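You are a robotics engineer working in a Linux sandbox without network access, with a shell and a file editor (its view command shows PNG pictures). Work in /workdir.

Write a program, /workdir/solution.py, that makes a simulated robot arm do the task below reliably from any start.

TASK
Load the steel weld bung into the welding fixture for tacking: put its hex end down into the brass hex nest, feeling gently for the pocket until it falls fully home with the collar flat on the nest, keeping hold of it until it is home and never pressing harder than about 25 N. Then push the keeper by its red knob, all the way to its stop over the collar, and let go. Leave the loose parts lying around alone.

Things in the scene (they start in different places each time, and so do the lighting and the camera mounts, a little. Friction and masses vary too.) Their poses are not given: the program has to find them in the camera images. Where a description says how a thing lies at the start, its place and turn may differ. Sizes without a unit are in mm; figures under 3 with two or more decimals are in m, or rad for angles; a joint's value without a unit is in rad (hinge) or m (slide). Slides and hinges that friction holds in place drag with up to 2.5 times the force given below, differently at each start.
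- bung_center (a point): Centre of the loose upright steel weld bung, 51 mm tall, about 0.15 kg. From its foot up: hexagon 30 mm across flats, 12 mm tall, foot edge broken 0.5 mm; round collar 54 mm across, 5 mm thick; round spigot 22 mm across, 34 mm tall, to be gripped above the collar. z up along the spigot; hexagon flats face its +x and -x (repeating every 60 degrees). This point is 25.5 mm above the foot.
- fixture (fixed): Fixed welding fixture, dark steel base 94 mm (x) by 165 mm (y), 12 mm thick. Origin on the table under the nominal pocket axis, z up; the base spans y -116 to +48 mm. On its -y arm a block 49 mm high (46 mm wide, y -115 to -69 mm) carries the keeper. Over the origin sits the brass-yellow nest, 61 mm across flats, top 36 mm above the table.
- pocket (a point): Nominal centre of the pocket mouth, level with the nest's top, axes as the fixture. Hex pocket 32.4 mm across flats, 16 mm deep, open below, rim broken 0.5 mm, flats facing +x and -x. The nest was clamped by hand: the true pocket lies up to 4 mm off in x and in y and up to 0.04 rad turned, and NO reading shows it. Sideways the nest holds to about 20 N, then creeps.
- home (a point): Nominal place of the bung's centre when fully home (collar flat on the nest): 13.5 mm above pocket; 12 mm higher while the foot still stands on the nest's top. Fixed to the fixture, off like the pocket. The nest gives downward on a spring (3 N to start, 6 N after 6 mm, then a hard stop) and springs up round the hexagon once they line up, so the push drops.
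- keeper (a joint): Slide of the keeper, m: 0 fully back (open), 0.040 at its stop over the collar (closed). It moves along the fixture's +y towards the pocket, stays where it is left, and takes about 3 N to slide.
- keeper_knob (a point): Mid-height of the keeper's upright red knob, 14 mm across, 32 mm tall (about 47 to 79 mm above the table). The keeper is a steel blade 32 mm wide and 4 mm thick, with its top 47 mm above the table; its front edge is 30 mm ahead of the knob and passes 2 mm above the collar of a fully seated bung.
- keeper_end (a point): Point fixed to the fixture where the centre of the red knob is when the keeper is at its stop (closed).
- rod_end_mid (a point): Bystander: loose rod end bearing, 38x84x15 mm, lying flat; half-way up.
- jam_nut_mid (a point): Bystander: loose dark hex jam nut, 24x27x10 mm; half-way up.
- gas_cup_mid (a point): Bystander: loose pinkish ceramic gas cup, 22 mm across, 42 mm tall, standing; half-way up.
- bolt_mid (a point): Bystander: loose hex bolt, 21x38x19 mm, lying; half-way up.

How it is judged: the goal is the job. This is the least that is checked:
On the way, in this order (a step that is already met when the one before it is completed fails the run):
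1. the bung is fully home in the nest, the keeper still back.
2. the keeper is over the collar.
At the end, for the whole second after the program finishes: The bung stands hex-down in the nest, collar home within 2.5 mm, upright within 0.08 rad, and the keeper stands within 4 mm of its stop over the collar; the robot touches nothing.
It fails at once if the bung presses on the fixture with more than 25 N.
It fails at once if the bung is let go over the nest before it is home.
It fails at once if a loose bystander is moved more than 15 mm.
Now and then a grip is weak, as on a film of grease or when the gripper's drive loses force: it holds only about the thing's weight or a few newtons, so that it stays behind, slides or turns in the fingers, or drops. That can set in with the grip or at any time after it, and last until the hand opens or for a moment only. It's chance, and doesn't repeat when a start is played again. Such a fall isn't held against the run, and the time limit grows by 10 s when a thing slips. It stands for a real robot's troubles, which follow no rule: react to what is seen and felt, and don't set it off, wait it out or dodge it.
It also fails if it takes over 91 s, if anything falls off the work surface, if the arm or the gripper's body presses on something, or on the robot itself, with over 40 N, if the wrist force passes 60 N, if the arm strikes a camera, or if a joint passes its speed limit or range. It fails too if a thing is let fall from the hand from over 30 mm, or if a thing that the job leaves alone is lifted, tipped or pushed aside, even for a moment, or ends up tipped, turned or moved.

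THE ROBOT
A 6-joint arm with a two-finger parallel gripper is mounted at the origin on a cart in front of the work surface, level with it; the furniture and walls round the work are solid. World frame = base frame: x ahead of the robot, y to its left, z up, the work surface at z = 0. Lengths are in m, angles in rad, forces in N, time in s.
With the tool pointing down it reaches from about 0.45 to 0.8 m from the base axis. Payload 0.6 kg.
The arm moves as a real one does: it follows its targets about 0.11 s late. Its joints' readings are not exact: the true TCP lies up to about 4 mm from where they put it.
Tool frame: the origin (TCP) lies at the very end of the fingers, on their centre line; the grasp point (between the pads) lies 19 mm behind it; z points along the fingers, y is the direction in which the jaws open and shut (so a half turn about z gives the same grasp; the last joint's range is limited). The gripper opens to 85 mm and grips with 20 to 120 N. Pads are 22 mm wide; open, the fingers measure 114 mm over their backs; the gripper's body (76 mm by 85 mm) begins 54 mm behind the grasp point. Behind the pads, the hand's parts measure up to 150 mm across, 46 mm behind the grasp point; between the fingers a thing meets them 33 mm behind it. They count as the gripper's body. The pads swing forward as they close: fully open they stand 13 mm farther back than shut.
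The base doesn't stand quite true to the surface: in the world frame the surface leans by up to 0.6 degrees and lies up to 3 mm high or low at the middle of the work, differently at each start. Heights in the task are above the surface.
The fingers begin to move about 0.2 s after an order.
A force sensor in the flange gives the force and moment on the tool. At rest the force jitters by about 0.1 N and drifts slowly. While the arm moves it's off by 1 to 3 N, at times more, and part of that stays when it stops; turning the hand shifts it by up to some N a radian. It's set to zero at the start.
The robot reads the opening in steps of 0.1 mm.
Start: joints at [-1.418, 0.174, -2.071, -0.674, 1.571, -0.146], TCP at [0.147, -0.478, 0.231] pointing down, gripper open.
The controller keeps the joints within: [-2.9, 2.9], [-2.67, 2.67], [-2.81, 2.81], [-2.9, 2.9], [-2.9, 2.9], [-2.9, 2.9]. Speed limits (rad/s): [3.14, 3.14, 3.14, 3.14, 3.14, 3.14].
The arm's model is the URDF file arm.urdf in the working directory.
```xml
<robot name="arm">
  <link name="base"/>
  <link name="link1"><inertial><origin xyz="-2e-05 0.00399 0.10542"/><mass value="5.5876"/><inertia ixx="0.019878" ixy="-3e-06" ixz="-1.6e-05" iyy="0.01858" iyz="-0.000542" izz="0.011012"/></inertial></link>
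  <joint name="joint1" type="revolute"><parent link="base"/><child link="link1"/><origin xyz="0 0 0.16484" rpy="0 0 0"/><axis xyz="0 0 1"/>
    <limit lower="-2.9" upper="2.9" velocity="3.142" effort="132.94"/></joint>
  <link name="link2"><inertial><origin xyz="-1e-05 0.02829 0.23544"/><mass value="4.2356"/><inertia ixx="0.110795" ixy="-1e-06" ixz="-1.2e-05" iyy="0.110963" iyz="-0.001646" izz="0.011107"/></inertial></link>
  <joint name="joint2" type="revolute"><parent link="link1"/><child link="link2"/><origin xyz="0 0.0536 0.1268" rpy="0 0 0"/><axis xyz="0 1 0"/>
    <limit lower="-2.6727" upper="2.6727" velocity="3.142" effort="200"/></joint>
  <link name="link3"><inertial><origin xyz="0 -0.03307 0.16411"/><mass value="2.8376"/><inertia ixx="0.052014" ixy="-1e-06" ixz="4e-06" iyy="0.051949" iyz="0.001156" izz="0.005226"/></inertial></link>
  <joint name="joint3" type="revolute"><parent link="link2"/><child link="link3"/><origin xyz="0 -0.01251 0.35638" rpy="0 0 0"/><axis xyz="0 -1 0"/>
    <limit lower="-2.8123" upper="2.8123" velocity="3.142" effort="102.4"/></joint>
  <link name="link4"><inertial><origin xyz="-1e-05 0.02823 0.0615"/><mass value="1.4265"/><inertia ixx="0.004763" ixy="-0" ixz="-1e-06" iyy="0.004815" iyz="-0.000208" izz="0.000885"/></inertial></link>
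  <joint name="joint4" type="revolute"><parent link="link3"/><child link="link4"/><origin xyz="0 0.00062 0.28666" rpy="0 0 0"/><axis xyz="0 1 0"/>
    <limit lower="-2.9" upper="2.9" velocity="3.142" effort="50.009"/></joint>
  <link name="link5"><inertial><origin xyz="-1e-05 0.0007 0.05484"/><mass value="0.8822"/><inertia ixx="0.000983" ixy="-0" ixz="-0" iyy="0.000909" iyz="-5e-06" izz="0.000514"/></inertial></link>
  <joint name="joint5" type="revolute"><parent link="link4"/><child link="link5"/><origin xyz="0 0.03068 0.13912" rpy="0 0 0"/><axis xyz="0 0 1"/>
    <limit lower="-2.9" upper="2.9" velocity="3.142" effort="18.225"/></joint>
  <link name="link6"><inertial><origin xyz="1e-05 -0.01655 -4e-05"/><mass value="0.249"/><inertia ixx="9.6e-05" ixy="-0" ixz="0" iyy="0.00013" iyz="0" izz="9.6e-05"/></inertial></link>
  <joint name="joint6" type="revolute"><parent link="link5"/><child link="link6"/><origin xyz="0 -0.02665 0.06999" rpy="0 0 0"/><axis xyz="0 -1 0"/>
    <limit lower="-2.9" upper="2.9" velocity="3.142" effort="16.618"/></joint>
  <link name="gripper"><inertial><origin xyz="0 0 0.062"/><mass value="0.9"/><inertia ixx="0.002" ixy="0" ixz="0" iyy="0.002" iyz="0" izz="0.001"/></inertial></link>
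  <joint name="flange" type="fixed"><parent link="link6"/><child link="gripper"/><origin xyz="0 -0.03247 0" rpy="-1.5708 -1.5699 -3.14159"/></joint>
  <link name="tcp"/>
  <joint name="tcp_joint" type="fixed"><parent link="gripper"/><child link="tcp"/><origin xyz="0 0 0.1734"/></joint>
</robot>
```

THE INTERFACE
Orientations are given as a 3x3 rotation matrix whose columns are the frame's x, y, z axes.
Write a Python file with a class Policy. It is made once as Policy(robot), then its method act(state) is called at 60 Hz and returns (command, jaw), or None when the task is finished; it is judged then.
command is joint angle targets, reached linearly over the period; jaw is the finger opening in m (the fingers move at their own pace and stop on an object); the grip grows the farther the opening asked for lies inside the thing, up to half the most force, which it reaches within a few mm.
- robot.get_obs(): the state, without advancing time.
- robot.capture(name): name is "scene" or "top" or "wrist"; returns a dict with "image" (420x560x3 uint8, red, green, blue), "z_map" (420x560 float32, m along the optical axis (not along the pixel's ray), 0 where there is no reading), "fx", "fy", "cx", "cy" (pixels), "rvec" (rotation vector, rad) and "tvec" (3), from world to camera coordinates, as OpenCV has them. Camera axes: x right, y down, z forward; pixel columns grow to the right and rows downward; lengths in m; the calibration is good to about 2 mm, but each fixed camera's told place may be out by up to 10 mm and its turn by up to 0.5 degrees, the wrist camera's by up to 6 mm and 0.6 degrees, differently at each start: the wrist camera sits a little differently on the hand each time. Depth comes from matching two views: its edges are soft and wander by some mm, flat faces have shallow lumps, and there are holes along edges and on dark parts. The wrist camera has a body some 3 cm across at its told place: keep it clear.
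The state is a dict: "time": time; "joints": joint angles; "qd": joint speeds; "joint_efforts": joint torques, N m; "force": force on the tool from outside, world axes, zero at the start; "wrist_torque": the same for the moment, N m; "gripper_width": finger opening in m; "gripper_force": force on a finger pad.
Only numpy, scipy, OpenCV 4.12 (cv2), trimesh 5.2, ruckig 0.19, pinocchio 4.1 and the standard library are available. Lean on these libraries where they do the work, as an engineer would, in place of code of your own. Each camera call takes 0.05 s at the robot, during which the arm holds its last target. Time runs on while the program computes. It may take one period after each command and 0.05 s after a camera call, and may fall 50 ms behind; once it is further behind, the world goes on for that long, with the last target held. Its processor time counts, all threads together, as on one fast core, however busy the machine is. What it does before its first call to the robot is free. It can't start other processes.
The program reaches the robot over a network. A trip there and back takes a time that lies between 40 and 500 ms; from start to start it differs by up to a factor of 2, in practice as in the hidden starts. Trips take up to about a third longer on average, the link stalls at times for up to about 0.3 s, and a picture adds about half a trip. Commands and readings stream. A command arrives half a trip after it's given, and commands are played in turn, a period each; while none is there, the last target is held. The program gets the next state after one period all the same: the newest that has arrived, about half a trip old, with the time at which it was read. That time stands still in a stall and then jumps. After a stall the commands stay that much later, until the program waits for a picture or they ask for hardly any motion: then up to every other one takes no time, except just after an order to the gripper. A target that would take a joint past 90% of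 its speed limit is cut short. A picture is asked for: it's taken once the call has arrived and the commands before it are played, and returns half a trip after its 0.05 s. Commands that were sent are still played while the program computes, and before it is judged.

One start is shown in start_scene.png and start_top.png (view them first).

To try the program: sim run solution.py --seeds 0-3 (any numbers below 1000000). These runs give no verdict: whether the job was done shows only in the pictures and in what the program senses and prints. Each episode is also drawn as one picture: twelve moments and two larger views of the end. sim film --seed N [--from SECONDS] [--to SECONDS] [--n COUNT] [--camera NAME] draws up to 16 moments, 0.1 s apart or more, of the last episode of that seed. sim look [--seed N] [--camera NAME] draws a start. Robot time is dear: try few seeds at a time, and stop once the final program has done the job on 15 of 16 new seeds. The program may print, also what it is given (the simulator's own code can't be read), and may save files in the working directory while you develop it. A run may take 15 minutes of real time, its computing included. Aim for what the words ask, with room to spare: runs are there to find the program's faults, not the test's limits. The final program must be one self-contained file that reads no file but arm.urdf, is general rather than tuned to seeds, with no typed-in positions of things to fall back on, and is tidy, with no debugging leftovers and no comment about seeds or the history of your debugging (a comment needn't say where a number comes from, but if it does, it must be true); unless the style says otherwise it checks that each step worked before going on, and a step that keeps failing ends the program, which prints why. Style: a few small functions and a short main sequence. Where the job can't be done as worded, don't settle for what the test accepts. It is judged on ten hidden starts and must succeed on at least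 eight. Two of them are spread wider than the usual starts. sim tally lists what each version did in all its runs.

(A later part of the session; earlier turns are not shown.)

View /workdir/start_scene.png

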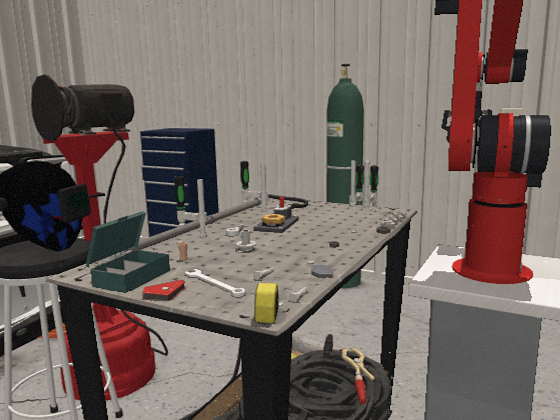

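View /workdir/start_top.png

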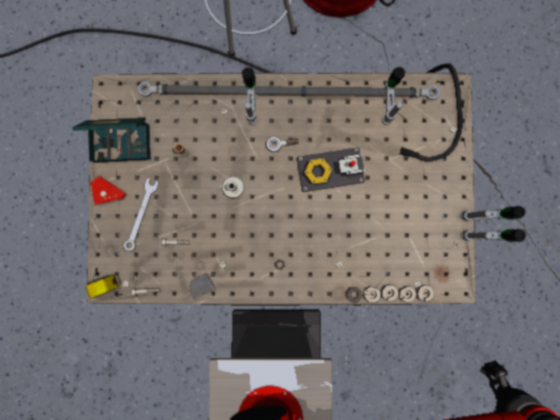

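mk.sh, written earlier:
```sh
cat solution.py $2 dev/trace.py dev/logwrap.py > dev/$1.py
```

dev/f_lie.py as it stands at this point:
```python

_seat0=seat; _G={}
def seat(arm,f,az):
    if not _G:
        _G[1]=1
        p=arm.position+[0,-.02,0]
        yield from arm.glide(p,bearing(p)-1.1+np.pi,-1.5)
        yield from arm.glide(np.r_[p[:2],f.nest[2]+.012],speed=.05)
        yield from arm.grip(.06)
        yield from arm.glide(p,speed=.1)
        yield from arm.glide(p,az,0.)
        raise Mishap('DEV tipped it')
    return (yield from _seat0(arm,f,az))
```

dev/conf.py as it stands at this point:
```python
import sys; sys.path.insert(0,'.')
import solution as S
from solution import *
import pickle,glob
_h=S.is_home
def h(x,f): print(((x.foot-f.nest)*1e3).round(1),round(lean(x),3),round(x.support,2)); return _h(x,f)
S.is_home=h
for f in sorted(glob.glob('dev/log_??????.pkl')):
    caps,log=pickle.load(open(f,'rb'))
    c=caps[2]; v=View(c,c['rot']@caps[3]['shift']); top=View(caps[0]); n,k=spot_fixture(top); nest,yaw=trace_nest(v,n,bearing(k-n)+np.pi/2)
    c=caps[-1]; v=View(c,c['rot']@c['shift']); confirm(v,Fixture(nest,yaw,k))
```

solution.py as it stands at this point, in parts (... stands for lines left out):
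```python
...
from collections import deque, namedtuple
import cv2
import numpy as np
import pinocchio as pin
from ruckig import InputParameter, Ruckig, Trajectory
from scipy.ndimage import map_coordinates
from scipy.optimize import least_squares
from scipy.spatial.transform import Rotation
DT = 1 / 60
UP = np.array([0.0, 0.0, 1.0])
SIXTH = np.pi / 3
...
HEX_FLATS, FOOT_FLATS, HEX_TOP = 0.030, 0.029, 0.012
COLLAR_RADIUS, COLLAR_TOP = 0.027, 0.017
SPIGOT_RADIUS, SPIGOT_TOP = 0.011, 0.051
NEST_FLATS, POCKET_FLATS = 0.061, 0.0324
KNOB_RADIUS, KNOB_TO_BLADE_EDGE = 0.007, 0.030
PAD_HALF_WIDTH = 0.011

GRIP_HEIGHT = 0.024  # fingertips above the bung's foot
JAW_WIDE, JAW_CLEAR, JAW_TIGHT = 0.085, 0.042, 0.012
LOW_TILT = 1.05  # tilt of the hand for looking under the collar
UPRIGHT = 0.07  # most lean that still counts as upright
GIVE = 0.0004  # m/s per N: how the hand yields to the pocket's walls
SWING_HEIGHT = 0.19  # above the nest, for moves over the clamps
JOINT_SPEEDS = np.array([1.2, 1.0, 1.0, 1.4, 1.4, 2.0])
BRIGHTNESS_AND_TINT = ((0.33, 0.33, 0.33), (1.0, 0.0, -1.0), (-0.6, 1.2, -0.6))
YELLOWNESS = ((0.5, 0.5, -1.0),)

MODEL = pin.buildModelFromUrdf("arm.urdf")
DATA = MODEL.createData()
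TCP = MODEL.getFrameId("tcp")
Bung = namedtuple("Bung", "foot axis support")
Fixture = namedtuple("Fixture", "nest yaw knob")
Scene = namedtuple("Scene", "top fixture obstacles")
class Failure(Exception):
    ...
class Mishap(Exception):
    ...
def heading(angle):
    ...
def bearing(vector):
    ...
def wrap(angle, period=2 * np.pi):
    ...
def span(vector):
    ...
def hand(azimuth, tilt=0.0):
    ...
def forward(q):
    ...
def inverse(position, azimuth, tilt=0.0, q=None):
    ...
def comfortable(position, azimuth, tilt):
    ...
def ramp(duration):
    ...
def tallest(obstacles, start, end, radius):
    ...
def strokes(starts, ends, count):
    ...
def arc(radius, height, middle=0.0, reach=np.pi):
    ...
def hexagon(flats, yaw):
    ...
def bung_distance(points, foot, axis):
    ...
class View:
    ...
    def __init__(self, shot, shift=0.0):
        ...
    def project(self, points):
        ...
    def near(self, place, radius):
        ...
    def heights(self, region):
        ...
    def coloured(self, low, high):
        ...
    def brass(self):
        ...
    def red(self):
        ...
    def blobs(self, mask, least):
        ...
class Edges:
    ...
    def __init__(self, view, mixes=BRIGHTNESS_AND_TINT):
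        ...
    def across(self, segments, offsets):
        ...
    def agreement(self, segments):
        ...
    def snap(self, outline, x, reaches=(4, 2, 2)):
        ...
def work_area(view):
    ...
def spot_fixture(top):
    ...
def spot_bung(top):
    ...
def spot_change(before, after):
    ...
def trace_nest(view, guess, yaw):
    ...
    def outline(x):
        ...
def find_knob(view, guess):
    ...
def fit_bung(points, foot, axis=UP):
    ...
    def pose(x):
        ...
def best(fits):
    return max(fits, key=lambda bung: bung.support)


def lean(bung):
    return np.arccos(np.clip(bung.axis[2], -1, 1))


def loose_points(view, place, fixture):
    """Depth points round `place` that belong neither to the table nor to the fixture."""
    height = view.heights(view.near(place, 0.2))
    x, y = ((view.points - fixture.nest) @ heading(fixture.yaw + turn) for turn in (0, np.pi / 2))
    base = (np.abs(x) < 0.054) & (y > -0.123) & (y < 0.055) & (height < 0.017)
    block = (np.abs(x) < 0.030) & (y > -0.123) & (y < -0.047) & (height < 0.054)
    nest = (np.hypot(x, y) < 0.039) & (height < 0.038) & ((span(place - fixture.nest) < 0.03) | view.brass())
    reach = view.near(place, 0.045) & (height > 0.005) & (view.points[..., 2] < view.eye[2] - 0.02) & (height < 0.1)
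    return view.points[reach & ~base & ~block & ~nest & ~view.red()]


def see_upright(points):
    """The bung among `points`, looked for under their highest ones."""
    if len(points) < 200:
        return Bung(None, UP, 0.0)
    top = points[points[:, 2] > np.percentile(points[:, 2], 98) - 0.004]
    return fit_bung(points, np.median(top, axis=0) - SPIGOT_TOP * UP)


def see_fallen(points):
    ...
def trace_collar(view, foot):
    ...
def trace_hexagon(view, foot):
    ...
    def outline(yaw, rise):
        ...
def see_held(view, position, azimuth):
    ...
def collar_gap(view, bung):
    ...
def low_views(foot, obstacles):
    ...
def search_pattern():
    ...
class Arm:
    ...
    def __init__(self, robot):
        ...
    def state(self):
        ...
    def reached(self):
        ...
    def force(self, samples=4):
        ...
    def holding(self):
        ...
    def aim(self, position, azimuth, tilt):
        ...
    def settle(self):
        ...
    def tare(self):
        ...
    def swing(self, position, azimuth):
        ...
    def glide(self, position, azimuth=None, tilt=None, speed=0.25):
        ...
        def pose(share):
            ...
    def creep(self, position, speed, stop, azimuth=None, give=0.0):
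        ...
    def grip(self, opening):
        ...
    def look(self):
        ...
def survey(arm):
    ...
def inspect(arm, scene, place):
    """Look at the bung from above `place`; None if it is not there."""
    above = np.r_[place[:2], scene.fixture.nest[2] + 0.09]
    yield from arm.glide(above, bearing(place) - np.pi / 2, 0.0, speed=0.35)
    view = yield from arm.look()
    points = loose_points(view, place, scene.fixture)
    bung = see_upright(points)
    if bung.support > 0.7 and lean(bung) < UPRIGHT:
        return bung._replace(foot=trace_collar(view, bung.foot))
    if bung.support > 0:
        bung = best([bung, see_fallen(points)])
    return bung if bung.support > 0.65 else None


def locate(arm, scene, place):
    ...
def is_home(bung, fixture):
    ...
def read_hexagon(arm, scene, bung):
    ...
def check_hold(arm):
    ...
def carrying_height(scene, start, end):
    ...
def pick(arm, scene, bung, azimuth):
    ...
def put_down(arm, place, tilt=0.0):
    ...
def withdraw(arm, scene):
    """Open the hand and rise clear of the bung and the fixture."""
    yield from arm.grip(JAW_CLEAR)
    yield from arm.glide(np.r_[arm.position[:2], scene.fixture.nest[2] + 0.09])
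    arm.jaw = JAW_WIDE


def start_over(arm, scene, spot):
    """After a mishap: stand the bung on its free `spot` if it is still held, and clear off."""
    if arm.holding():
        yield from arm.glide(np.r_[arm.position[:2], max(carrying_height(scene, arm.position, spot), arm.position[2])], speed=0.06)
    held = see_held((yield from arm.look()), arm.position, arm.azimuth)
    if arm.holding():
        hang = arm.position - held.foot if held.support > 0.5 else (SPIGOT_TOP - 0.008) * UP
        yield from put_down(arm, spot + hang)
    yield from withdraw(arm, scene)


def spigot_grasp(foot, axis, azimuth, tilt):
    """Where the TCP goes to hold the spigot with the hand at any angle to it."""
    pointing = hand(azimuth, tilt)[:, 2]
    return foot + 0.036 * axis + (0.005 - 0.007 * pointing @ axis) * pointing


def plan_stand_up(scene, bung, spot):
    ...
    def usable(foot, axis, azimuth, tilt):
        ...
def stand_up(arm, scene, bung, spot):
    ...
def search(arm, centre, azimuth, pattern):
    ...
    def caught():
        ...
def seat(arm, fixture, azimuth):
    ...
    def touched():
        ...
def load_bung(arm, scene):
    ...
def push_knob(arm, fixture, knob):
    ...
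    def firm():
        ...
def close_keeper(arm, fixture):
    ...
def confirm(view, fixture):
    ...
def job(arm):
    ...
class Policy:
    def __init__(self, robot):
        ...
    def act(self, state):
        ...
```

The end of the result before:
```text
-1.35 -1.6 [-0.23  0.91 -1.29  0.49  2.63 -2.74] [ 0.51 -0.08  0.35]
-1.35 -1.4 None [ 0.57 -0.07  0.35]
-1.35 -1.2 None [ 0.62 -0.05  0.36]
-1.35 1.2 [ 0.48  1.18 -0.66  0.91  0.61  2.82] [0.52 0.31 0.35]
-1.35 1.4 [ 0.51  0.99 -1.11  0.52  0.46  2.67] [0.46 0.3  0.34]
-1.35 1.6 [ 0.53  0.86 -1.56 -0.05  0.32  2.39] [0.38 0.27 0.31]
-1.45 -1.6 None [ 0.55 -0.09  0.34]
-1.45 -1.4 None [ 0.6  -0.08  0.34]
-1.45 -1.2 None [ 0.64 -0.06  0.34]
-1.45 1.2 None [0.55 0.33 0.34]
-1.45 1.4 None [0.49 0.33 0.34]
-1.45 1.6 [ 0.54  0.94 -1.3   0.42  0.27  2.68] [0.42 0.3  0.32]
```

```bash
cd /workdir; sed -i 's/glide(p,bearing(p)-1.1+np.pi,-1.5)/glide(p,bearing(p)+1.5+np.pi,-1.38)/; s/nest\[2\]+.012/nest[2]+.005/' dev/f_lie.py; sh dev/mk.sh t_lie dev/f_lie.py;  sim run dev/t_lie.py --seeds 21
```

```text
seed 21: stopped at 91.01 s: out of time (91.01 s, 0.41 s of it while the program computed)
  peaks (forces smoothed over 0.04 s; joint_speed as a share of its limit): {'wrist_N': 8.81, 'joint_speed': 0.64}
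  printed:
    LOG 117260
        find_knob [ 0.4587 -0.1677  0.0849]
    5.6 survey ([ 0.495  -0.0907  0.0413], -0.4299, [ 0.46   -0.1661  0.0849]) cal [-1.8 -1.1 -0. ]
    7.7 inspect B([552.8 172.9   3.8] lean 0.017 sup 0.81) 
        trace_hexagon (0.8744, 0.4000)
        trace_hexagon (0.8723, 0.4750)
    22.5 check_hold (view, B([552.9 172.9  81.8] lean 0.012 sup 0.91)) hang [-0.1 -0.  24.8] F [ 0.3 -0.2 -1.9] w 20.0 gf 60
    Starting over: DEV tipped it.
    34.7 start_over None 
    35.9 inspect B([551.9 153.9  34.7] lean 2.003 sup 0.83) 
    53.1 stand_up None 
    60.9 inspect B([553.2 175.9   3.6] lean 0.024 sup 0.81) 
        trace_hexagon (0.0011, 0.6500)
        trace_hexagon (1.0091, 0.3750)
    75.4 check_hold (view, B([553.4 175.6  81.9] lean 0.010 sup 0.91)) hang [-0.2  0.4 24.7] F [ 1.8 -0.4 -1. ] w 20.0 gf 60
    77.9 check_hold (view, B([495.2 -91.   83. ] lean 0.015 sup 0.91)) hang [-0.2  0.2 23.6] F [ 2.1 -0.7 -0.7] w 20.0 gf 60
    84.8 check_hold (view, B([495.4 -91.3  27.9] lean 0.006 sup 0.93)) hang [-0.6  0.8 23.8] F [ 0.  -0.3  3.6] w 20.0 gf 60
        collar_gap 0.0003
    85.1 seat None 
seed 21 drawn, picture: /workdir/pics/film_32_21.png
1 run
```

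```bash
cd /workdir; cat > dev/probe.py <<'E'
import pickle,time
class Policy:
    def __init__(s, robot):
        pickle.dump(robot.capture('top'),open('dev/top_%d.pkl'%time.time_ns(),'wb'))
    def act(s,state): return None
E
sim run dev/probe.py --seeds 100-139 | grep -c ran
cat > dev/t5.py <<'E'
import sys; sys.path.insert(0,'.')
from solution import *
import pickle,glob
np.set_printoptions(precision=3,suppress=True,linewidth=170)
for f in sorted(glob.glob('dev/top_*.pkl')):
    t=View(pickle.load(open(f,'rb'))); n,k=spot_fixture(t); b=spot_bung(t); h=t.heights(work_area(t))
    ob=t.points[t.valid&(t.points[...,0]>.3)&(h>.012)&~t.near(b,.035)]
    tall=ob[ob[:,2]>.095]; hsv=cv2.cvtColor(t.image,cv2.COLOR_RGB2HSV)
    nb=t.near(n,.04)&t.brass()&(h>.015)&(h<.05); kb=t.near(k,.015)&t.red()&(h>.04)
    print(n[:2],'%5.2f %.3f'%(bearing(k-n)+np.pi/2,span(k-n)),b[:2],'h %.3f'%h[t.near(b,.01)].max(),'px',nb.sum(),kb.sum(),np.median(hsv[nb],0),np.median(hsv[kb],0),'tall %.3f %.3f'%(span(tall-n).min(),span(tall-b).min()),'views',len(low_views(b,np.vstack([ob,k+.01*UP]))))
print(tall[(tall[:,0]>.6)&(np.abs(tall[:,1]-.06)<.1)].min(0),tall[(tall[:,0]>.6)&(np.abs(tall[:,1]+.28)<.1)].min(0))
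E
python dev/t5.py
```

```text
40
[ 0.572 -0.207]  0.34 0.084 [0.6   0.042] h 0.051 px 431 26 [ 25. 182. 176.] [  1.  184.5 180.5] tall 0.216 0.169 views 4
[ 0.469 -0.14 ] -0.47 0.084 [0.617 0.022] h 0.057 px 442 27 [ 27.  171.5 176.5] [  2. 173. 178.] tall 0.343 0.150 views 4
[ 0.685 -0.108]  0.04 0.080 [0.467 0.178] h 0.053 px 444 23 [ 19. 197. 176.] [  1. 185. 190.] tall 0.174 0.301 views 9
[ 0.603 -0.183] -0.24 0.085 [0.512 0.036] h 0.054 px 456 25 [ 20.  183.  189.5] [  1. 186. 159.] tall 0.209 0.269 views 9
[ 0.655 -0.205] -0.38 0.085 [0.549 0.158] h 0.050 px 459 28 [ 21. 194. 214.] [  1. 185. 181.] tall 0.141 0.236 views 8
[ 0.54  -0.226]  0.26 0.090 [0.488 0.098] h 0.054 px 440 26 [ 20. 195. 151.] [  0.5 181.  158.5] tall 0.240 0.286 views 9
[ 0.529 -0.029]  0.00 0.082 [0.524 0.15 ] h 0.055 px 407 23 [ 28. 180. 175.] [  1. 174. 186.] tall 0.263 0.270 views 8
[ 0.529 -0.195] -0.01 0.086 [0.541 0.202] h 0.054 px 451 31 [ 19. 194. 106.] [  0. 188. 126.] tall 0.262 0.225 views 7
[ 0.483 -0.188] -0.14 0.085 [0.589 0.18 ] h 0.053 px 440 27 [ 20. 196. 176.] [  0. 198. 164.] tall 0.312 0.206 views 7
[ 0.42 -0.22]  0.18 0.080 [ 0.485 -0.021] h 0.049 px 504 29 [ 19. 201. 190.] [  1. 185. 135.] tall 0.292 0.292 views 9
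[ 0.526 -0.128]  0.02 0.085 [0.551 0.139] h 0.051 px 461 29 [ 19. 196. 150.] [  1. 191. 163.] tall 0.283 0.218 views 7
[ 0.474 -0.086] -0.17 0.087 [0.509 0.026] h 0.056 px 452 19 [ 20. 189. 181.] [  0. 179. 188.] tall 0.312 0.253 views 9
[0.629 0.03 ] -0.46 0.083 [0.561 0.117] h 0.053 px 459 29 [ 18. 198. 161.] [  1. 183. 165.] tall 0.147 0.220 views 7
[ 0.589 -0.06 ]  0.15 0.085 [0.556 0.168] h 0.052 px 361 19 [ 29. 157. 164.] [  0. 167. 174.] tall 0.220 0.252 views 8
[ 0.442 -0.128]  0.18 0.085 [0.489 0.048] h 0.054 px 403 21 [ 28. 175. 153.] [  1. 179. 160.] tall 0.354 0.266 views 9
[ 0.502 -0.163]  0.35 0.086 [0.502 0.05 ] h 0.054 px 407 26 [ 28. 172. 159.] [  1.  186.  160.5] tall 0.299 0.266 views 9
[ 0.469 -0.099] -0.11 0.086 [0.601 0.228] h 0.052 px 457 20 [ 20. 192. 202.] [  0.5 179.  187.5] tall 0.329 0.172 views 5
[ 0.557 -0.095]  0.46 0.087 [0.523 0.252] h 0.056 px 394 22 [ 23. 176. 173.] [  2. 154. 180.] tall 0.258 0.231 views 6
[ 0.512 -0.019] -0.28 0.085 [0.606 0.073] h 0.053 px 426 25 [ 20. 192. 160.] [  0. 185. 164.] tall 0.261 0.160 views 6
[ 0.693 -0.091] -0.35 0.085 [ 0.584 -0.02 ] h 0.053 px 431 23 [ 20. 193. 174.] [  1. 185. 194.] tall 0.163 0.201 views 6
[ 0.555 -0.101]  0.12 0.079 [0.423 0.233] h 0.051 px 386 27 [ 19. 178. 143.] [  0. 177. 159.] tall 0.251 0.320 views 9
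[ 0.526 -0.153] -0.32 0.086 [0.524 0.105] h 0.051 px 427 27 [ 19. 181. 162.] [  2. 172. 168.] tall 0.278 0.243 views 8
[ 0.553 -0.261]  0.13 0.085 [0.483 0.019] h 0.052 px 413 27 [ 27. 175. 170.] [  1. 178. 170.] tall 0.216 0.284 views 8
[ 0.642 -0.095] -0.32 0.089 [0.574 0.242] h 0.053 px 471 32 [ 18. 197. 186.] [  1. 191. 186.] tall 0.202 0.194 views 6
[ 0.665 -0.075]  0.25 0.086 [0.548 0.269] h 0.055 px 437 25 [ 19. 195. 178.] [  0. 188. 183.] tall 0.167 0.215 views 6
[ 0.621 -0.203] -0.29 0.079 [0.499 0.236] h 0.058 px 437 26 [ 21. 182. 155.] [  2.  175.5 165. ] tall 0.173 0.247 views 8
[ 0.539 -0.148]  0.49 0.086 [0.523 0.202] h 0.058 px 442 25 [ 20. 196. 163.] [  1. 186. 175.] tall 0.284 0.253 views 7
[ 0.555 -0.181]  0.42 0.084 [0.57  0.227] h 0.055 px 413 25 [ 19. 184. 159.] [  0. 176. 169.] tall 0.248 0.205 views 6
[ 0.532 -0.13 ] -0.07 0.087 [0.556 0.237] h 0.056 px 427 27 [ 21. 195. 214.] [  0. 190. 190.] tall 0.293 0.201 views 6
[ 0.647 -0.059]  0.37 0.079 [0.547 0.255] h 0.053 px 459 28 [ 19. 201. 154.] [  1.  192.5 155. ] tall 0.155 0.202 views 6
[ 0.627 -0.177] -0.11 0.078 [0.498 0.128] h 0.051 px 431 24 [ 26. 184. 158.] [  1.  170.  157.5] tall 0.191 0.281 views 9
[ 0.468 -0.097] -0.35 0.085 [0.512 0.076] h 0.053 px 424 21 [ 22.  197.5 151. ] [  0. 181. 157.] tall 0.328 0.259 views 10
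[ 0.504 -0.096]  0.34 0.080 [0.564 0.044] h 0.054 px 451 26 [ 19. 199. 188.] [  1.  196.  187.5] tall 0.305 0.213 views 8
[ 0.54  -0.071]  0.08 0.083 [0.604 0.15 ] h 0.051 px 441 22 [ 20. 187. 167.] [  0.  179.  175.5] tall 0.264 0.195 views 6
[ 0.581 -0.12 ]  0.31 0.084 [0.464 0.232] h 0.051 px 448 30 [ 19. 176. 166.] [  1.  190.5 192. ] tall 0.244 0.287 views 9
[ 0.543 -0.24 ]  0.46 0.089 [0.432 0.108] h 0.053 px 458 39 [ 20. 202. 186.] [  1. 191. 170.] tall 0.234 0.342 views 9
[ 0.591 -0.094] -0.08 0.089 [0.587 0.114] h 0.052 px 379 23 [ 26. 179. 166.] [  1. 176. 178.] tall 0.241 0.200 views 6
[ 0.501 -0.154]  0.15 0.082 [0.566 0.027] h 0.051 px 451 26 [ 23. 195. 146.] [  1.  178.5 145. ] tall 0.297 0.195 views 6
[ 0.522 -0.101]  0.48 0.087 [0.652 0.069] h 0.051 px 422 22 [ 19.  181.5 187. ] [  1.  171.5 181. ] tall 0.288 0.122 views 4
[ 0.654 -0.221] -0.43 0.089 [0.468 0.174] h 0.050 px 451 31 [ 19. 195. 189.] [  1. 188. 171.] tall 0.147 0.312 views 9
[0.775 0.033 0.095] [ 0.774 -0.342  0.095]
```

```bash
cd /workdir; python - <<'E'
s=open('solution.py').read()
def rep(a,b):
    global s
    assert s.count(a)==1,(a,s.count(a)); s=s.replace(a,b)
a=s.index('def loose_points'); b=s.index('def see_upright')
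s=s[:a]+'''def loose_points(view, place, fixture):
    """Depth points of the grey thing near `place` that is neither the table nor the fixture."""
    height = view.heights(view.near(place, 0.2))
    x, y = ((view.points - fixture.nest) @ heading(fixture.yaw + turn) for turn in (0, np.pi / 2))
    base = (np.abs(x) < 0.054) & (y > -0.123) & (y < 0.055) & (height < 0.017)
    block = (np.abs(x) < 0.030) & (y > -0.123) & (y < -0.047) & (height < 0.054)
    points = view.points[view.valid & (height > 0.005) & (height < 0.1) & ~base & ~block & ~view.coloured(0, 360)]
    for _ in range(3):
        cluster = points[span(points - place) < 0.045]
        if len(cluster) > 0:
            place = np.median(cluster, axis=0)
    return cluster


'''+s[b:]
rep('''    bung = see_upright(points)
    if bung.support > 0.7''','''    if len(points) < 1200:
        return None
    bung = see_upright(points)
    if bung.support > 0.7''')
rep('''    if bung.support > 0:
        bung = best([bung, see_fallen(points)])
''','''    bung = best([bung, see_fallen(points)])
''')
rep('''scene.fixture.nest[2] + 0.09])
    arm.jaw = JAW_WIDE
''','''scene.fixture.nest[2] + LOOK_HEIGHT])
    arm.jaw = JAW_WIDE
    yield from arm.glide(arm.position, tilt=0.0)
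''')
rep("scene.fixture.nest[2] + 0.09]\n","scene.fixture.nest[2] + LOOK_HEIGHT]\n")
rep("SWING_HEIGHT = 0.19  # above the nest, for moves over the clamps","LOOK_HEIGHT, SWING_HEIGHT = 0.09, 0.19  # TCP above the nest's top: for looking down, and for passing over the clamps")
a=s.index('def start_over'); b=s.index('def spigot_grasp')
s=s[:a]+'''def start_over(arm, scene, spot):
    """After a mishap: stand the bung on its free `spot` if it is still held, and clear off."""
    if arm.holding():
        height = max(carrying_height(scene, arm.position, spot), arm.position[2])
        yield from arm.glide(np.r_[arm.position[:2], height], speed=0.06)
        held = see_held((yield from arm.look()), arm.position, arm.azimuth)
        hang = arm.position - held.foot if held.support > 0.5 else (SPIGOT_TOP - 0.008) * UP
        if arm.holding():
            yield from put_down(arm, spot + hang)
    yield from withdraw(arm, scene)


'''+s[b:]
open('solution.py','w').write(s)
E
cat > dev/t6.py <<'E'
import sys; sys.path.insert(0,'.')
from solution import *
import pickle,glob
np.set_printoptions(precision=3,suppress=True,linewidth=170)
for f in sorted(glob.glob('dev/log_??????.pkl')):
    caps,log=pickle.load(open(f,'rb'))
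    c=caps[2]; v=View(c,c['rot']@caps[3]['shift']); top=View(caps[0]); n,k=spot_fixture(top); nest,yaw=trace_nest(v,n,bearing(k-n)+np.pi/2); F=Fixture(nest,yaw,k)
    for c in caps[3:]:
        if c['name']=='wrist' and abs(c['pos'][2]-nest[2]-.09)<.0006 and c['rot'][2,2]<-.99:
            v=View(c,c['rot']@c['shift']); out=[]
            for d in ([0,0,0],[.03,.02,0]):
                P=loose_points(v,c['pos']+d,F)
                b=see_upright(P)
                if len(P)>1200 and not(b.support>.7 and lean(b)<UPRIGHT): b=best([b,see_fallen(P)])
                out.append((len(P),b.foot,round(float(lean(b)),2),round(float(b.support),2)))
            print(f[8:14],c['t'],*out)
E
python dev/t6.py; wc -l solution.py; awk 'length>120' solution.py | wc -l;  sed -n '/^def low_views/,$p' solution.py
```

```text
065363 7.9 (4170, array([0.575, 0.173, 0.003]), 0.0, 0.82) (4170, array([0.575, 0.173, 0.003]), 0.0, 0.82)
065363 38.3667 (3715, array([0.561, 0.194, 0.003]), 0.01, 0.85) (3714, array([0.561, 0.194, 0.003]), 0.01, 0.85)
128092 7.025 (4088, array([0.433, 0.019, 0.005]), 0.0, 0.82) (4088, array([0.433, 0.019, 0.005]), 0.0, 0.82)
321220 7.15 (3963, array([0.531, 0.031, 0.002]), 0.01, 0.85) (3963, array([0.531, 0.031, 0.002]), 0.01, 0.85)
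396023 7.5083 (3831, array([0.539, 0.134, 0.004]), 0.01, 0.83) (3831, array([0.539, 0.134, 0.004]), 0.01, 0.83)
396023 29.6917 (5319, array([ 0.592, -0.218,  0.03 ]), 0.0, 0.81) (5320, array([ 0.592, -0.218,  0.03 ]), 0.0, 0.81)
540644 7.2083 (4094, array([0.622, 0.12 , 0.   ]), 0.01, 0.8) (4094, array([0.622, 0.12 , 0.   ]), 0.01, 0.8)
581176 6.9333 (4019, array([0.468, 0.012, 0.001]), 0.02, 0.82) (4019, array([0.468, 0.012, 0.001]), 0.02, 0.82)
610931 7.3333 (4025, array([0.48 , 0.207, 0.005]), 0.02, 0.84) (4025, array([0.48 , 0.207, 0.005]), 0.02, 0.84)
613245 7.225 (3963, array([ 0.572,  0.178, -0.004]), 0.01, 0.83) (3962, array([ 0.571,  0.178, -0.004]), 0.01, 0.83)
613245 19.7333 (3960, array([ 0.571,  0.178, -0.003]), 0.01, 0.84) (3960, array([ 0.571,  0.178, -0.003]), 0.01, 0.84)
684027 7.7333 (4125, array([0.643, 0.11 , 0.002]), 0.01, 0.82) (4124, array([0.644, 0.11 , 0.002]), 0.01, 0.82)
684027 23.075 (4034, array([0.642, 0.11 , 0.002]), 0.01, 0.83) (4034, array([0.642, 0.11 , 0.002]), 0.01, 0.83)
765243 7.3917 (4000, array([0.552, 0.173, 0.004]), 0.02, 0.81) (4000, array([0.552, 0.173, 0.004]), 0.02, 0.81)
798518 7.1 (3866, array([ 0.612, -0.003,  0.007]), 0.01, 0.82) (3866, array([ 0.612, -0.003,  0.007]), 0.01, 0.82)
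798518 21.1083 (553, array([ 0.598, -0.191,  0.015]), 1.06, 0.46) (419, array([ 0.567, -0.189,  0.003]), 0.74, 0.41)
798518 26.7083 (3806, array([ 0.609, -0.031,  0.007]), 0.01, 0.84) (3806, array([ 0.609, -0.031,  0.007]), 0.01, 0.84)
799834 8.0583 (4202, array([0.422, 0.164, 0.007]), 0.01, 0.84) (4201, array([0.422, 0.164, 0.007]), 0.02, 0.84)
799834 23.3167 (5247, array([ 0.57 , -0.21 ,  0.041]), 0.01, 0.81) (5252, array([ 0.57 , -0.21 ,  0.041]), 0.01, 0.83)
870440 7.2167 (3934, array([0.575, 0.167, 0.008]), 0.02, 0.84) (3934, array([0.575, 0.167, 0.008]), 0.02, 0.84)
871292 6.8667 (3976, array([0.543, 0.116, 0.006]), 0.01, 0.84) (3976, array([0.543, 0.116, 0.006]), 0.01, 0.84)
893207 7.5333 (4193, array([0.472, 0.063, 0.002]), 0.03, 0.83) (4193, array([0.472, 0.063, 0.002]), 0.03, 0.83)
896615 7.25 (4081, array([ 0.45 ,  0.055, -0.002]), 0.02, 0.84) (4081, array([ 0.45 ,  0.055, -0.002]), 0.02, 0.84)
943168 7.6333 (3993, array([0.674, 0.109, 0.008]), 0.01, 0.82) (3993, array([0.674, 0.109, 0.008]), 0.01, 0.82)
943168 26.0333 (4003, array([0.675, 0.07 , 0.018]), 0.78, 0.82) (3994, array([0.675, 0.07 , 0.018]), 0.78, 0.81)
943168 44.5583 (4002, array([0.677, 0.114, 0.008]), 0.01, 0.84) (4002, array([0.677, 0.114, 0.008]), 0.01, 0.85)
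860 solution.py
6
def low_views(foot, obstacles):
    """Hand places and azimuths that look under the collar from the side, best first and well apart."""
    options = []
    for side in np.r_[-2.2:-0.6:0.15, 0.7:2.3:0.15]:
        away = heading(bearing(foot) + side)
        rise = max(0.07, tallest(obstacles, foot + 0.07 * away, foot + 0.32 * away, 0.095) + 0.035 - foot[2])
        position = foot + (0.05 + 2 * (rise - 0.07)) * away + rise * UP
        if rise < 0.125 and comfortable(position, bearing(away), LOW_TILT):
            hidden = tallest(obstacles, foot + 0.06 * away, foot + 0.13 * away, 0.025) > foot[2] + 0.015
            options.append((rise + 0.1 * hidden + 0.01 * abs(side + 1.6), position, bearing(away)))
    views = []
    for _, position, azimuth in sorted(options, key=lambda option: option[0]):
        if all(abs(wrap(azimuth - other)) > 0.25 for _, other in views):
            views.append((position, azimuth))
    return views


def search_pattern():
    """Offsets (place, turn) to try on the nest: a small spiral, a turn each way, then a wide spiral."""
    angles = np.arange(0.3, 21, 0.3)
    spiral = [(0.002 * angle / (2 * np.pi) * heading(angle), 0.0) for angle in angles]
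    return spiral[:26] + [(np.zeros(3), turn) for turn in (0.0, 0.35, -0.35, 0.0)] + spiral[26:]


# ---------------------------------------------------------------- motion

class Arm:
    """The robot. Its moves are generators that yield once per control period."""

    def __init__(self, robot):
        self.robot = robot
        self.states = deque([robot.get_obs()], maxlen=15)
        self.q = np.array(self.state["joints"])
        self.position, rotation = forward(self.q)
        self.azimuth, self.tilt = bearing(rotation[:, 0]), 0.0
        self.parking = (self.position, self.azimuth)
        self.jaw = JAW_WIDE
        self.camera_shift = np.zeros(3)
        self.force_bias = np.zeros(3)

    @property
    def state(self):
        return self.states[-1]

    def reached(self):
        """Where the joint readings put the TCP."""
        return forward(self.state["joints"])[0]

    def force(self, samples=4):
        return np.mean([state["force"] for state in list(self.states)[-samples:]], axis=0) - self.force_bias

    def holding(self):
        return self.jaw == JAW_TIGHT and self.state["gripper_width"] > JAW_TIGHT + 0.004

    def aim(self, position, azimuth, tilt):
        q = inverse(position, azimuth, tilt, self.q)
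        if q is None:
            raise Failure(f"the arm cannot reach {np.round(position, 3)}")
        self.q, self.position, self.azimuth, self.tilt = q, position, azimuth, tilt

    def settle(self):
        """Wait until the readings show that the arm has stopped at its target."""
        for tick in range(90):
            yield
            moved = np.linalg.norm(self.reached() - forward(self.states[0]["joints"])[0])
            if tick > 12 and moved < 0.0004 and np.abs(self.state["joints"] - self.q).max() < 0.008:
                return

    def tare(self):
        yield from self.settle()
        self.force_bias = self.force_bias + self.force(10)

    def swing(self, position, azimuth):
        """Move through free space, straight in the joints, to a pose pointing down."""
        start, goal = self.q, inverse(position, azimuth)
        if goal is None:
            raise Failure(f"the arm cannot reach {np.round(position, 3)}")
        for share in ramp(np.abs((goal - start) / JOINT_SPEEDS).max()):
            self.q = start + share * (goal - start)
            yield
        self.position, self.azimuth, self.tilt = position, azimuth, 0.0

    def glide(self, position, azimuth=None, tilt=None, speed=0.25):
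        """Move the tool in a straight line, turning the way that keeps the last joint in range."""
        start = np.r_[self.position, bearing(self.position) + wrap(self.azimuth - bearing(self.position)), self.tilt]
        azimuth, tilt = self.azimuth if azimuth is None else azimuth, self.tilt if tilt is None else tilt
        change = np.r_[position, bearing(position) + wrap(azimuth - bearing(position)), tilt] - start

        def pose(share):
            x = start + share * change
            return x[:3], x[3], x[4]
        path = [self.q]
        for share in np.linspace(0.1, 1, 10):
            path.append(inverse(*pose(share), path[-1]))
            if path[-1] is None:
                raise Failure(f"the arm cannot move straight to {np.round(position, 3)}")
        turning = 10 * np.abs(np.diff(path, axis=0) / JOINT_SPEEDS).max()
        for share in ramp(max(np.linalg.norm(change[:3]) / speed, turning)):
            self.aim(*pose(share))
            yield

    def creep(self, position, speed, stop, azimuth=None, give=0.0):
        """Feel slowly along a line, pausing while the readings stall; True if `stop()` ended the move.

        With `give` (m/s per N) the hand yields to sideways forces on its way.
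        """
        shift, turn = position - self.position, 0.0 if azimuth is None else wrap(azimuth - self.azimuth)
        ticks = int(max(np.linalg.norm(shift), abs(turn) * 0.02) / speed / DT) + 1
        for _ in range(ticks):
            while self.states[-5]["time"] == self.state["time"]:
                yield
            if stop():
                return True
            side = self.force() * [1, 1, 0]
            relief = give * DT * side * np.clip(span(side) - 1.0, 0, 6.0) / max(span(side), 1.0)
            self.aim(self.position + shift / ticks + relief, self.azimuth + turn / ticks, self.tilt)
            yield
        return False

    def grip(self, opening):
        """Order a finger opening and wait until the fingers have stopped, there or on a thing."""
        before, self.jaw = self.state["gripper_width"], opening
        for _ in range(150):
            yield
            widths = [state["gripper_width"] for state in self.states]
            started = abs(widths[-1] - before) > 0.003 or abs(widths[-1] - opening) < 0.003
            if started and np.ptp(widths) < 0.0003 and self.states[0]["time"] < self.state["time"] - 0.15:
                return

    def look(self):
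        yield from self.settle()
        view = View(self.robot.capture("wrist"), hand(self.azimuth, self.tilt) @ self.camera_shift)
        yield
        return view


# ---------------------------------------------------------------- steps of the job

def survey(arm):
    """Measure the fixture from two opposite turns of the hand, which also reveals the wrist camera's offset."""
    top = View(arm.robot.capture("top"))
    nest, knob = spot_fixture(top)
    azimuth = bearing(nest) + np.sign(wrap(bearing(knob - nest) - bearing(nest))) * np.pi / 2
    yield from arm.swing(nest + SWING_HEIGHT * UP, azimuth + np.pi)
    centres, yaws = [], []
    for turn in (np.pi, 0.0):
        yield from arm.swing(nest + 0.08 * UP, azimuth + turn)
        view = yield from arm.look()
        centre, yaw = trace_nest(view, nest, bearing(knob - nest) + np.pi / 2)
        centres.append(centre)
        yaws.append(yaw)
    shift = (centres[0] - centres[1]) / 2 * [1, 1, 0]
    if span(shift) > 0.015 or abs(yaws[0] - yaws[1]) > 0.06:
        raise Failure("the two views of the nest disagree")
    arm.camera_shift = shift @ hand(azimuth)
    fixture = Fixture(np.mean(centres, axis=0), np.mean(yaws), find_knob(view, knob) + shift)
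    standing = top.valid & (top.points[..., 0] > 0.3) & (top.heights(work_area(top)) > 0.012)
    obstacles = top.points[standing & ~top.near(spot_bung(top), 0.035)] + (fixture.nest - nest)
    return Scene(top, fixture, np.vstack([obstacles, fixture.knob]))


def inspect(arm, scene, place):
    """Look at the bung from above `place`; None if it is not there."""
    above = np.r_[place[:2], scene.fixture.nest[2] + LOOK_HEIGHT]
    yield from arm.glide(above, bearing(place) - np.pi / 2, 0.0, speed=0.35)
    view = yield from arm.look()
    points = loose_points(view, place, scene.fixture)
    if len(points) < 1200:
        return None
    bung = see_upright(points)
    if bung.support > 0.7 and lean(bung) < UPRIGHT:
        return bung._replace(foot=trace_collar(view, bung.foot))
    bung = best([bung, see_fallen(points)])
    return bung if bung.support > 0.65 else None


def locate(arm, scene, place):
    """Find the bung near `place`, or else wherever the top camera shows that it has fallen."""
    bung = yield from inspect(arm, scene, place)
    if bung is None:
        yield from arm.swing(np.r_[arm.position[:2], scene.fixture.nest[2] + SWING_HEIGHT], arm.azimuth)
        here = (arm.position, arm.azimuth)
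        yield from arm.swing(*arm.parking)
        yield from arm.settle()
        place = spot_change(scene.top, View(arm.robot.capture("top")))
        yield from arm.swing(*here)
        bung = yield from inspect(arm, scene, spot_bung(scene.top) if place is None else place)
    if bung is None:
        raise Failure("the bung cannot be found")
    return bung


def is_home(bung, fixture):
    offset = bung.foot + HEX_TOP * UP - fixture.nest
    return span(offset) < 0.005 and offset[2] < 0.002 and lean(bung) < UPRIGHT


def read_hexagon(arm, scene, bung):
    """Yaw of the standing bung's flats, from another side if a view is unclear."""
    above, readings = arm.position, []
    for position, azimuth in low_views(bung.foot, scene.obstacles)[:2]:
        if abs(wrap(azimuth - arm.azimuth)) > 0.05:
            yield from arm.glide(above, azimuth, 0.0)
        yield from arm.glide(position, azimuth, LOW_TILT)
        view = yield from arm.look()
        rise = view.points[..., 2] - bung.foot[2]
        side_on = see_upright(view.points[view.near(bung.foot, 0.035) & (rise > 0.009) & (rise < 0.062)])
        if side_on.support > 0.5:
            readings.append(trace_hexagon(view, side_on.foot))
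        yield from arm.glide(above, azimuth, 0.0)
        if readings and readings[-1][1] > 0.75:
            break
    if not readings:
        print("The hexagon cannot be seen from the side; its turn will be felt for on the nest.")
        return scene.fixture.yaw
    return max(readings, key=lambda reading: reading[1])[0]


def check_hold(arm):
    """Look at the bung in the hand; returns the view and the bung."""
    view = yield from arm.look()
    bung = see_held(view, arm.position, arm.azimuth)
    if not arm.holding() or bung.support < 0.5:
        raise Mishap("the bung is no longer in the fingers")
    if lean(bung) > UPRIGHT or arm.position[2] - bung.foot[2] > SPIGOT_TOP - 0.01:
        raise Mishap("the bung has slipped in the fingers")
    return view, bung


def carrying_height(scene, start, end):
    """TCP height at which the bung clears everything on the way, even if it slides to the fingertips."""
    return max(tallest(scene.obstacles, start, end, 0.038), scene.fixture.nest[2]) + SPIGOT_TOP


def pick(arm, scene, bung, azimuth):
    """Grip the spigot, lift the bung and make sure that it has come along without sliding."""
    grasp = bung.foot + GRIP_HEIGHT * UP
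    arm.jaw = JAW_CLEAR
    yield from arm.glide(bung.foot + (SPIGOT_TOP + 0.015) * UP, azimuth)
    yield from arm.glide(grasp, speed=0.08)
    yield from arm.settle()
    yield from arm.grip(JAW_TIGHT)
    yield from arm.glide(np.r_[grasp[:2], max(carrying_height(scene, grasp, scene.fixture.nest), grasp[2] + 0.015)], speed=0.1)
    _, held = yield from check_hold(arm)
    if abs(arm.position[2] - held.foot[2] - GRIP_HEIGHT) > 0.003 or arm.state["gripper_force"] < 20:
        raise Mishap("the grip is weak")


def put_down(arm, place, tilt=0.0):
    """Lower the held bung onto the table, the TCP coming to rest near `place`."""
    yield from arm.glide(np.r_[place[:2], arm.position[2]], tilt=tilt)
    yield from arm.glide(place + 0.008 * UP, speed=0.06)
    yield from arm.tare()
    yield from arm.creep(place - 0.01 * UP, 0.008, lambda: arm.force()[2] > 2.5)


def withdraw(arm, scene):
    """Open the hand and rise clear of the bung and the fixture."""
    yield from arm.grip(JAW_CLEAR)
    yield from arm.glide(np.r_[arm.position[:2], scene.fixture.nest[2] + LOOK_HEIGHT])
    arm.jaw = JAW_WIDE
    yield from arm.glide(arm.position, tilt=0.0)


def start_over(arm, scene, spot):
    """After a mishap: stand the bung on its free `spot` if it is still held, and clear off."""
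    if arm.holding():
        height = max(carrying_height(scene, arm.position, spot), arm.position[2])
        yield from arm.glide(np.r_[arm.position[:2], height], speed=0.06)
        held = see_held((yield from arm.look()), arm.position, arm.azimuth)
        hang = arm.position - held.foot if held.support > 0.5 else (SPIGOT_TOP - 0.008) * UP
        if arm.holding():
            yield from put_down(arm, spot + hang)
    yield from withdraw(arm, scene)


def spigot_grasp(foot, axis, azimuth, tilt):
    """Where the TCP goes to hold the spigot with the hand at any angle to it."""
    pointing = hand(azimuth, tilt)[:, 2]
    return foot + 0.036 * axis + (0.005 - 0.007 * pointing @ axis) * pointing


def plan_stand_up(scene, bung, spot):
    """Hand azimuth and tilt for taking a tipped bung, and for leaving it upright enough on `spot`."""
    def usable(foot, axis, azimuth, tilt):
        grasp = spigot_grasp(foot, axis, azimuth, tilt)
        return comfortable(grasp, azimuth, tilt) and comfortable(grasp + 0.1 * UP, azimuth, 0.0)
    sides = [side for _, side in low_views(spot, scene.obstacles)]
    for most in (0.9, 0.7, 0.5, 0.25, 0.0):
        for turn, sign, limit in ((0.0, 1, 1.15), (np.pi, -1, 0.8)):
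            tilt = min(lean(bung), most)
            rest = min(lean(bung) - tilt, limit)
            take = (bearing(bung.axis) + turn, sign * tilt)
            if lean(bung) - tilt - rest < 0.4 and usable(bung.foot, bung.axis, *take):
                for azimuth in [side + np.pi - turn for side in sides] if rest > 0.2 else [take[0]] + sides:
                    if usable(spot, UP, azimuth, -sign * rest):
                        return take, (azimuth, -sign * rest)
    raise Failure("the bung lies where the arm cannot stand it up")


def stand_up(arm, scene, bung, spot):
    """Take a tipped bung by its spigot and stand it on its free `spot`."""
    take, leave = plan_stand_up(scene, bung, spot)
    grasp, back = spigot_grasp(bung.foot, bung.axis, *take), -hand(*take)[:, 2]
    height = max(tallest(scene.obstacles, grasp, spot, 0.06), scene.fixture.nest[2]) + 0.065
    arm.jaw = JAW_CLEAR
    yield from arm.glide(arm.position, take[0])
    yield from arm.glide(grasp + 0.05 * back, *take)
    yield from arm.glide(grasp + 0.012 * back, speed=0.08)
    yield from arm.tare()
    yield from arm.creep(grasp, 0.012, lambda: np.linalg.norm(arm.force()) > 4)
    yield from arm.grip(JAW_TIGHT)
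    yield from arm.glide(arm.position + 0.015 * back, speed=0.05)
    yield from arm.glide(np.r_[arm.position[:2], max(height, arm.position[2])], speed=0.12)
    if arm.holding():
        yield from arm.glide(np.r_[spot[:2], height], tilt=0.0)
        yield from arm.glide(arm.position, leave[0])
        yield from put_down(arm, spigot_grasp(spot, UP, *leave), leave[1])
    yield from withdraw(arm, scene)


def search(arm, centre, azimuth, pattern):
    """Slide the foot over the sprung nest along what is left of `pattern` until the push drops."""
    yield from arm.glide(np.r_[arm.position[:2], centre[2]], speed=0.006)
    yield from arm.settle()
    pressing = max(arm.force(10)[2], 4.0)

    def caught():
        return arm.force()[2] < pressing - 2.3 or span(arm.force()) > 8
    while pattern:
        offset, turn = pattern[0]
        if (yield from arm.creep(centre + offset, 0.004, caught, azimuth + turn)):
            yield from arm.glide(np.r_[arm.reached()[:2], centre[2]], speed=0.01)
            return
        pattern.pop(0)
    raise Mishap("the hexagon did not find the pocket")


def seat(arm, fixture, azimuth):
    """Carry the bung over the nest and feel it down until its collar is seen to lie flat on the nest."""
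    yield from arm.glide(np.r_[fixture.nest[:2], arm.position[2]], azimuth, speed=0.2)
    _, bung = yield from check_hold(arm)
    yield from arm.tare()
    on_nest, pattern, limit = arm.position + fixture.nest - bung.foot, search_pattern(), 2.5

    def touched():
        return arm.force()[2] > limit or not arm.holding()
    yield from arm.creep(on_nest + 0.005 * UP, 0.015, touched)
    for _ in range(8):
        lowest = np.r_[arm.position[:2], on_nest[2] - HEX_TOP - 0.003]
        yield from arm.creep(lowest, 0.005 if limit < 5 else 0.0015, touched, give=GIVE)
        view, bung = yield from check_hold(arm)
        gap, on_nest[2] = collar_gap(view, bung), arm.position[2] + fixture.nest[2] - bung.foot[2]
        if gap < 0.0015:
            yield from arm.creep(np.r_[arm.position[:2], on_nest[2] - HEX_TOP - 0.0005], 0.004, lambda: False, give=GIVE)
            return
        if bung.foot[2] > fixture.nest[2] + 0.0015:
            yield from arm.tare()
        elif gap > HEX_TOP - 0.002:
            yield from search(arm, on_nest - 0.003 * UP, azimuth, pattern)
        limit = max(2.5, arm.force()[2] + 1.5)
        if limit > 12:
            break
    raise Mishap("the bung does not go fully home")


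def load_bung(arm, scene):
    """Put the bung home in the nest and let go, starting afresh after a slip."""
    fixture, place, spot = scene.fixture, spot_bung(scene.top), None
    seating = bearing(fixture.nest) - np.pi / 2
    for _ in range(5):
        bung = yield from locate(arm, scene, place)
        place, spot = bung.foot, bung.foot if spot is None else spot
        if is_home(bung, fixture):
            return
        if lean(bung) > UPRIGHT:
            yield from stand_up(arm, scene, bung, spot)
            place = spot
            continue
        yaw = yield from read_hexagon(arm, scene, bung)
        grasping = bearing(bung.foot) - np.pi / 2
        try:
            yield from pick(arm, scene, bung, grasping + wrap(seating + yaw - fixture.yaw - grasping, SIXTH))
            yield from seat(arm, fixture, seating)
            yield from arm.grip(JAW_CLEAR)
            return
        except Mishap as reason:
            print(f"Starting over: {reason}.")
            yield from start_over(arm, scene, spot)
            place = arm.position
    raise Failure("the bung could not be loaded in five tries")


def push_knob(arm, fixture, knob):
    """Push the knob towards the nest with the shut fingers; True if a firm stop was felt."""
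    slide = heading(fixture.yaw + np.pi / 2)
    azimuth = bearing(-slide if abs(wrap(bearing(-slide) - bearing(knob))) < 2.5 else slide)
    touch = knob - (KNOB_RADIUS + PAD_HALF_WIDTH) * slide - 0.019 * UP
    start, clear = touch - 0.008 * slide, knob[2] + 0.02
    to_collar = (fixture.nest - knob) @ slide - KNOB_TO_BLADE_EDGE - COLLAR_RADIUS

    def firm():
        return np.linalg.norm(arm.force()) > 16
    yield from arm.glide(np.r_[arm.position[:2], max(clear, arm.position[2])], speed=0.12)
    arm.jaw = 0.0
    yield from arm.glide(np.r_[start[:2], clear], azimuth)
    yield from arm.grip(0.0)
    yield from arm.glide(start, speed=0.08)
    yield from arm.tare()
    stopped = yield from arm.creep(touch + (to_collar - 0.002) * slide, 0.02, firm)
    stopped = stopped or (yield from arm.creep(touch + (to_collar + 0.03) * slide, 0.006, firm))
    yield from arm.glide(np.r_[(arm.reached() - 0.008 * slide)[:2], touch[2]], speed=0.04)
    yield from arm.glide(np.r_[arm.position[:2], clear], speed=0.12)
    return stopped


def close_keeper(arm, fixture):
    """Push the keeper to its stop and see that its blade is over the collar; returns that last view."""
    knob = fixture.knob
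    for _ in range(3):
        stopped = yield from push_knob(arm, fixture, knob)
        arm.jaw = JAW_WIDE
        yield from arm.glide(fixture.nest + 0.08 * UP)
        yield from arm.grip(JAW_WIDE)
        view = yield from arm.look()
        knob = find_knob(view, knob)
        if stopped and span(knob - fixture.nest) < KNOB_TO_BLADE_EDGE + COLLAR_RADIUS - 0.001:
            return view
    raise Failure("the keeper does not reach its stop")


def confirm(view, fixture):
    """See that the bung, where the keeper does not cover it, still stands home."""
    offsets = view.points - fixture.nest
    uncovered = offsets @ heading(fixture.yaw + np.pi / 2) > -SPIGOT_RADIUS
    chosen = view.near(fixture.nest, COLLAR_RADIUS) & uncovered & (offsets[..., 2] > 0.002) & (offsets[..., 2] < 0.06)
    bung = see_upright(view.points[chosen])
    if bung.support < 0.5 or not is_home(bung, fixture):
        raise Failure("the bung is not home under the keeper")


def job(arm):
    scene = yield from survey(arm)
    yield from load_bung(arm, scene)
    view = yield from close_keeper(arm, scene.fixture)
    confirm(view, scene.fixture)
    print("The bung is home and the keeper is closed.")


class Policy:
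    def __init__(self, robot):
        self.arm = Arm(robot)
        self.steps = job(self.arm)

    def act(self, state):
        self.arm.states.append(state)
        try:
            next(self.steps)
        except StopIteration:
            return None
        except Failure as reason:
            print(f"Giving up: {reason}.")
            return None
        return self.arm.q, self.arm.jaw
```

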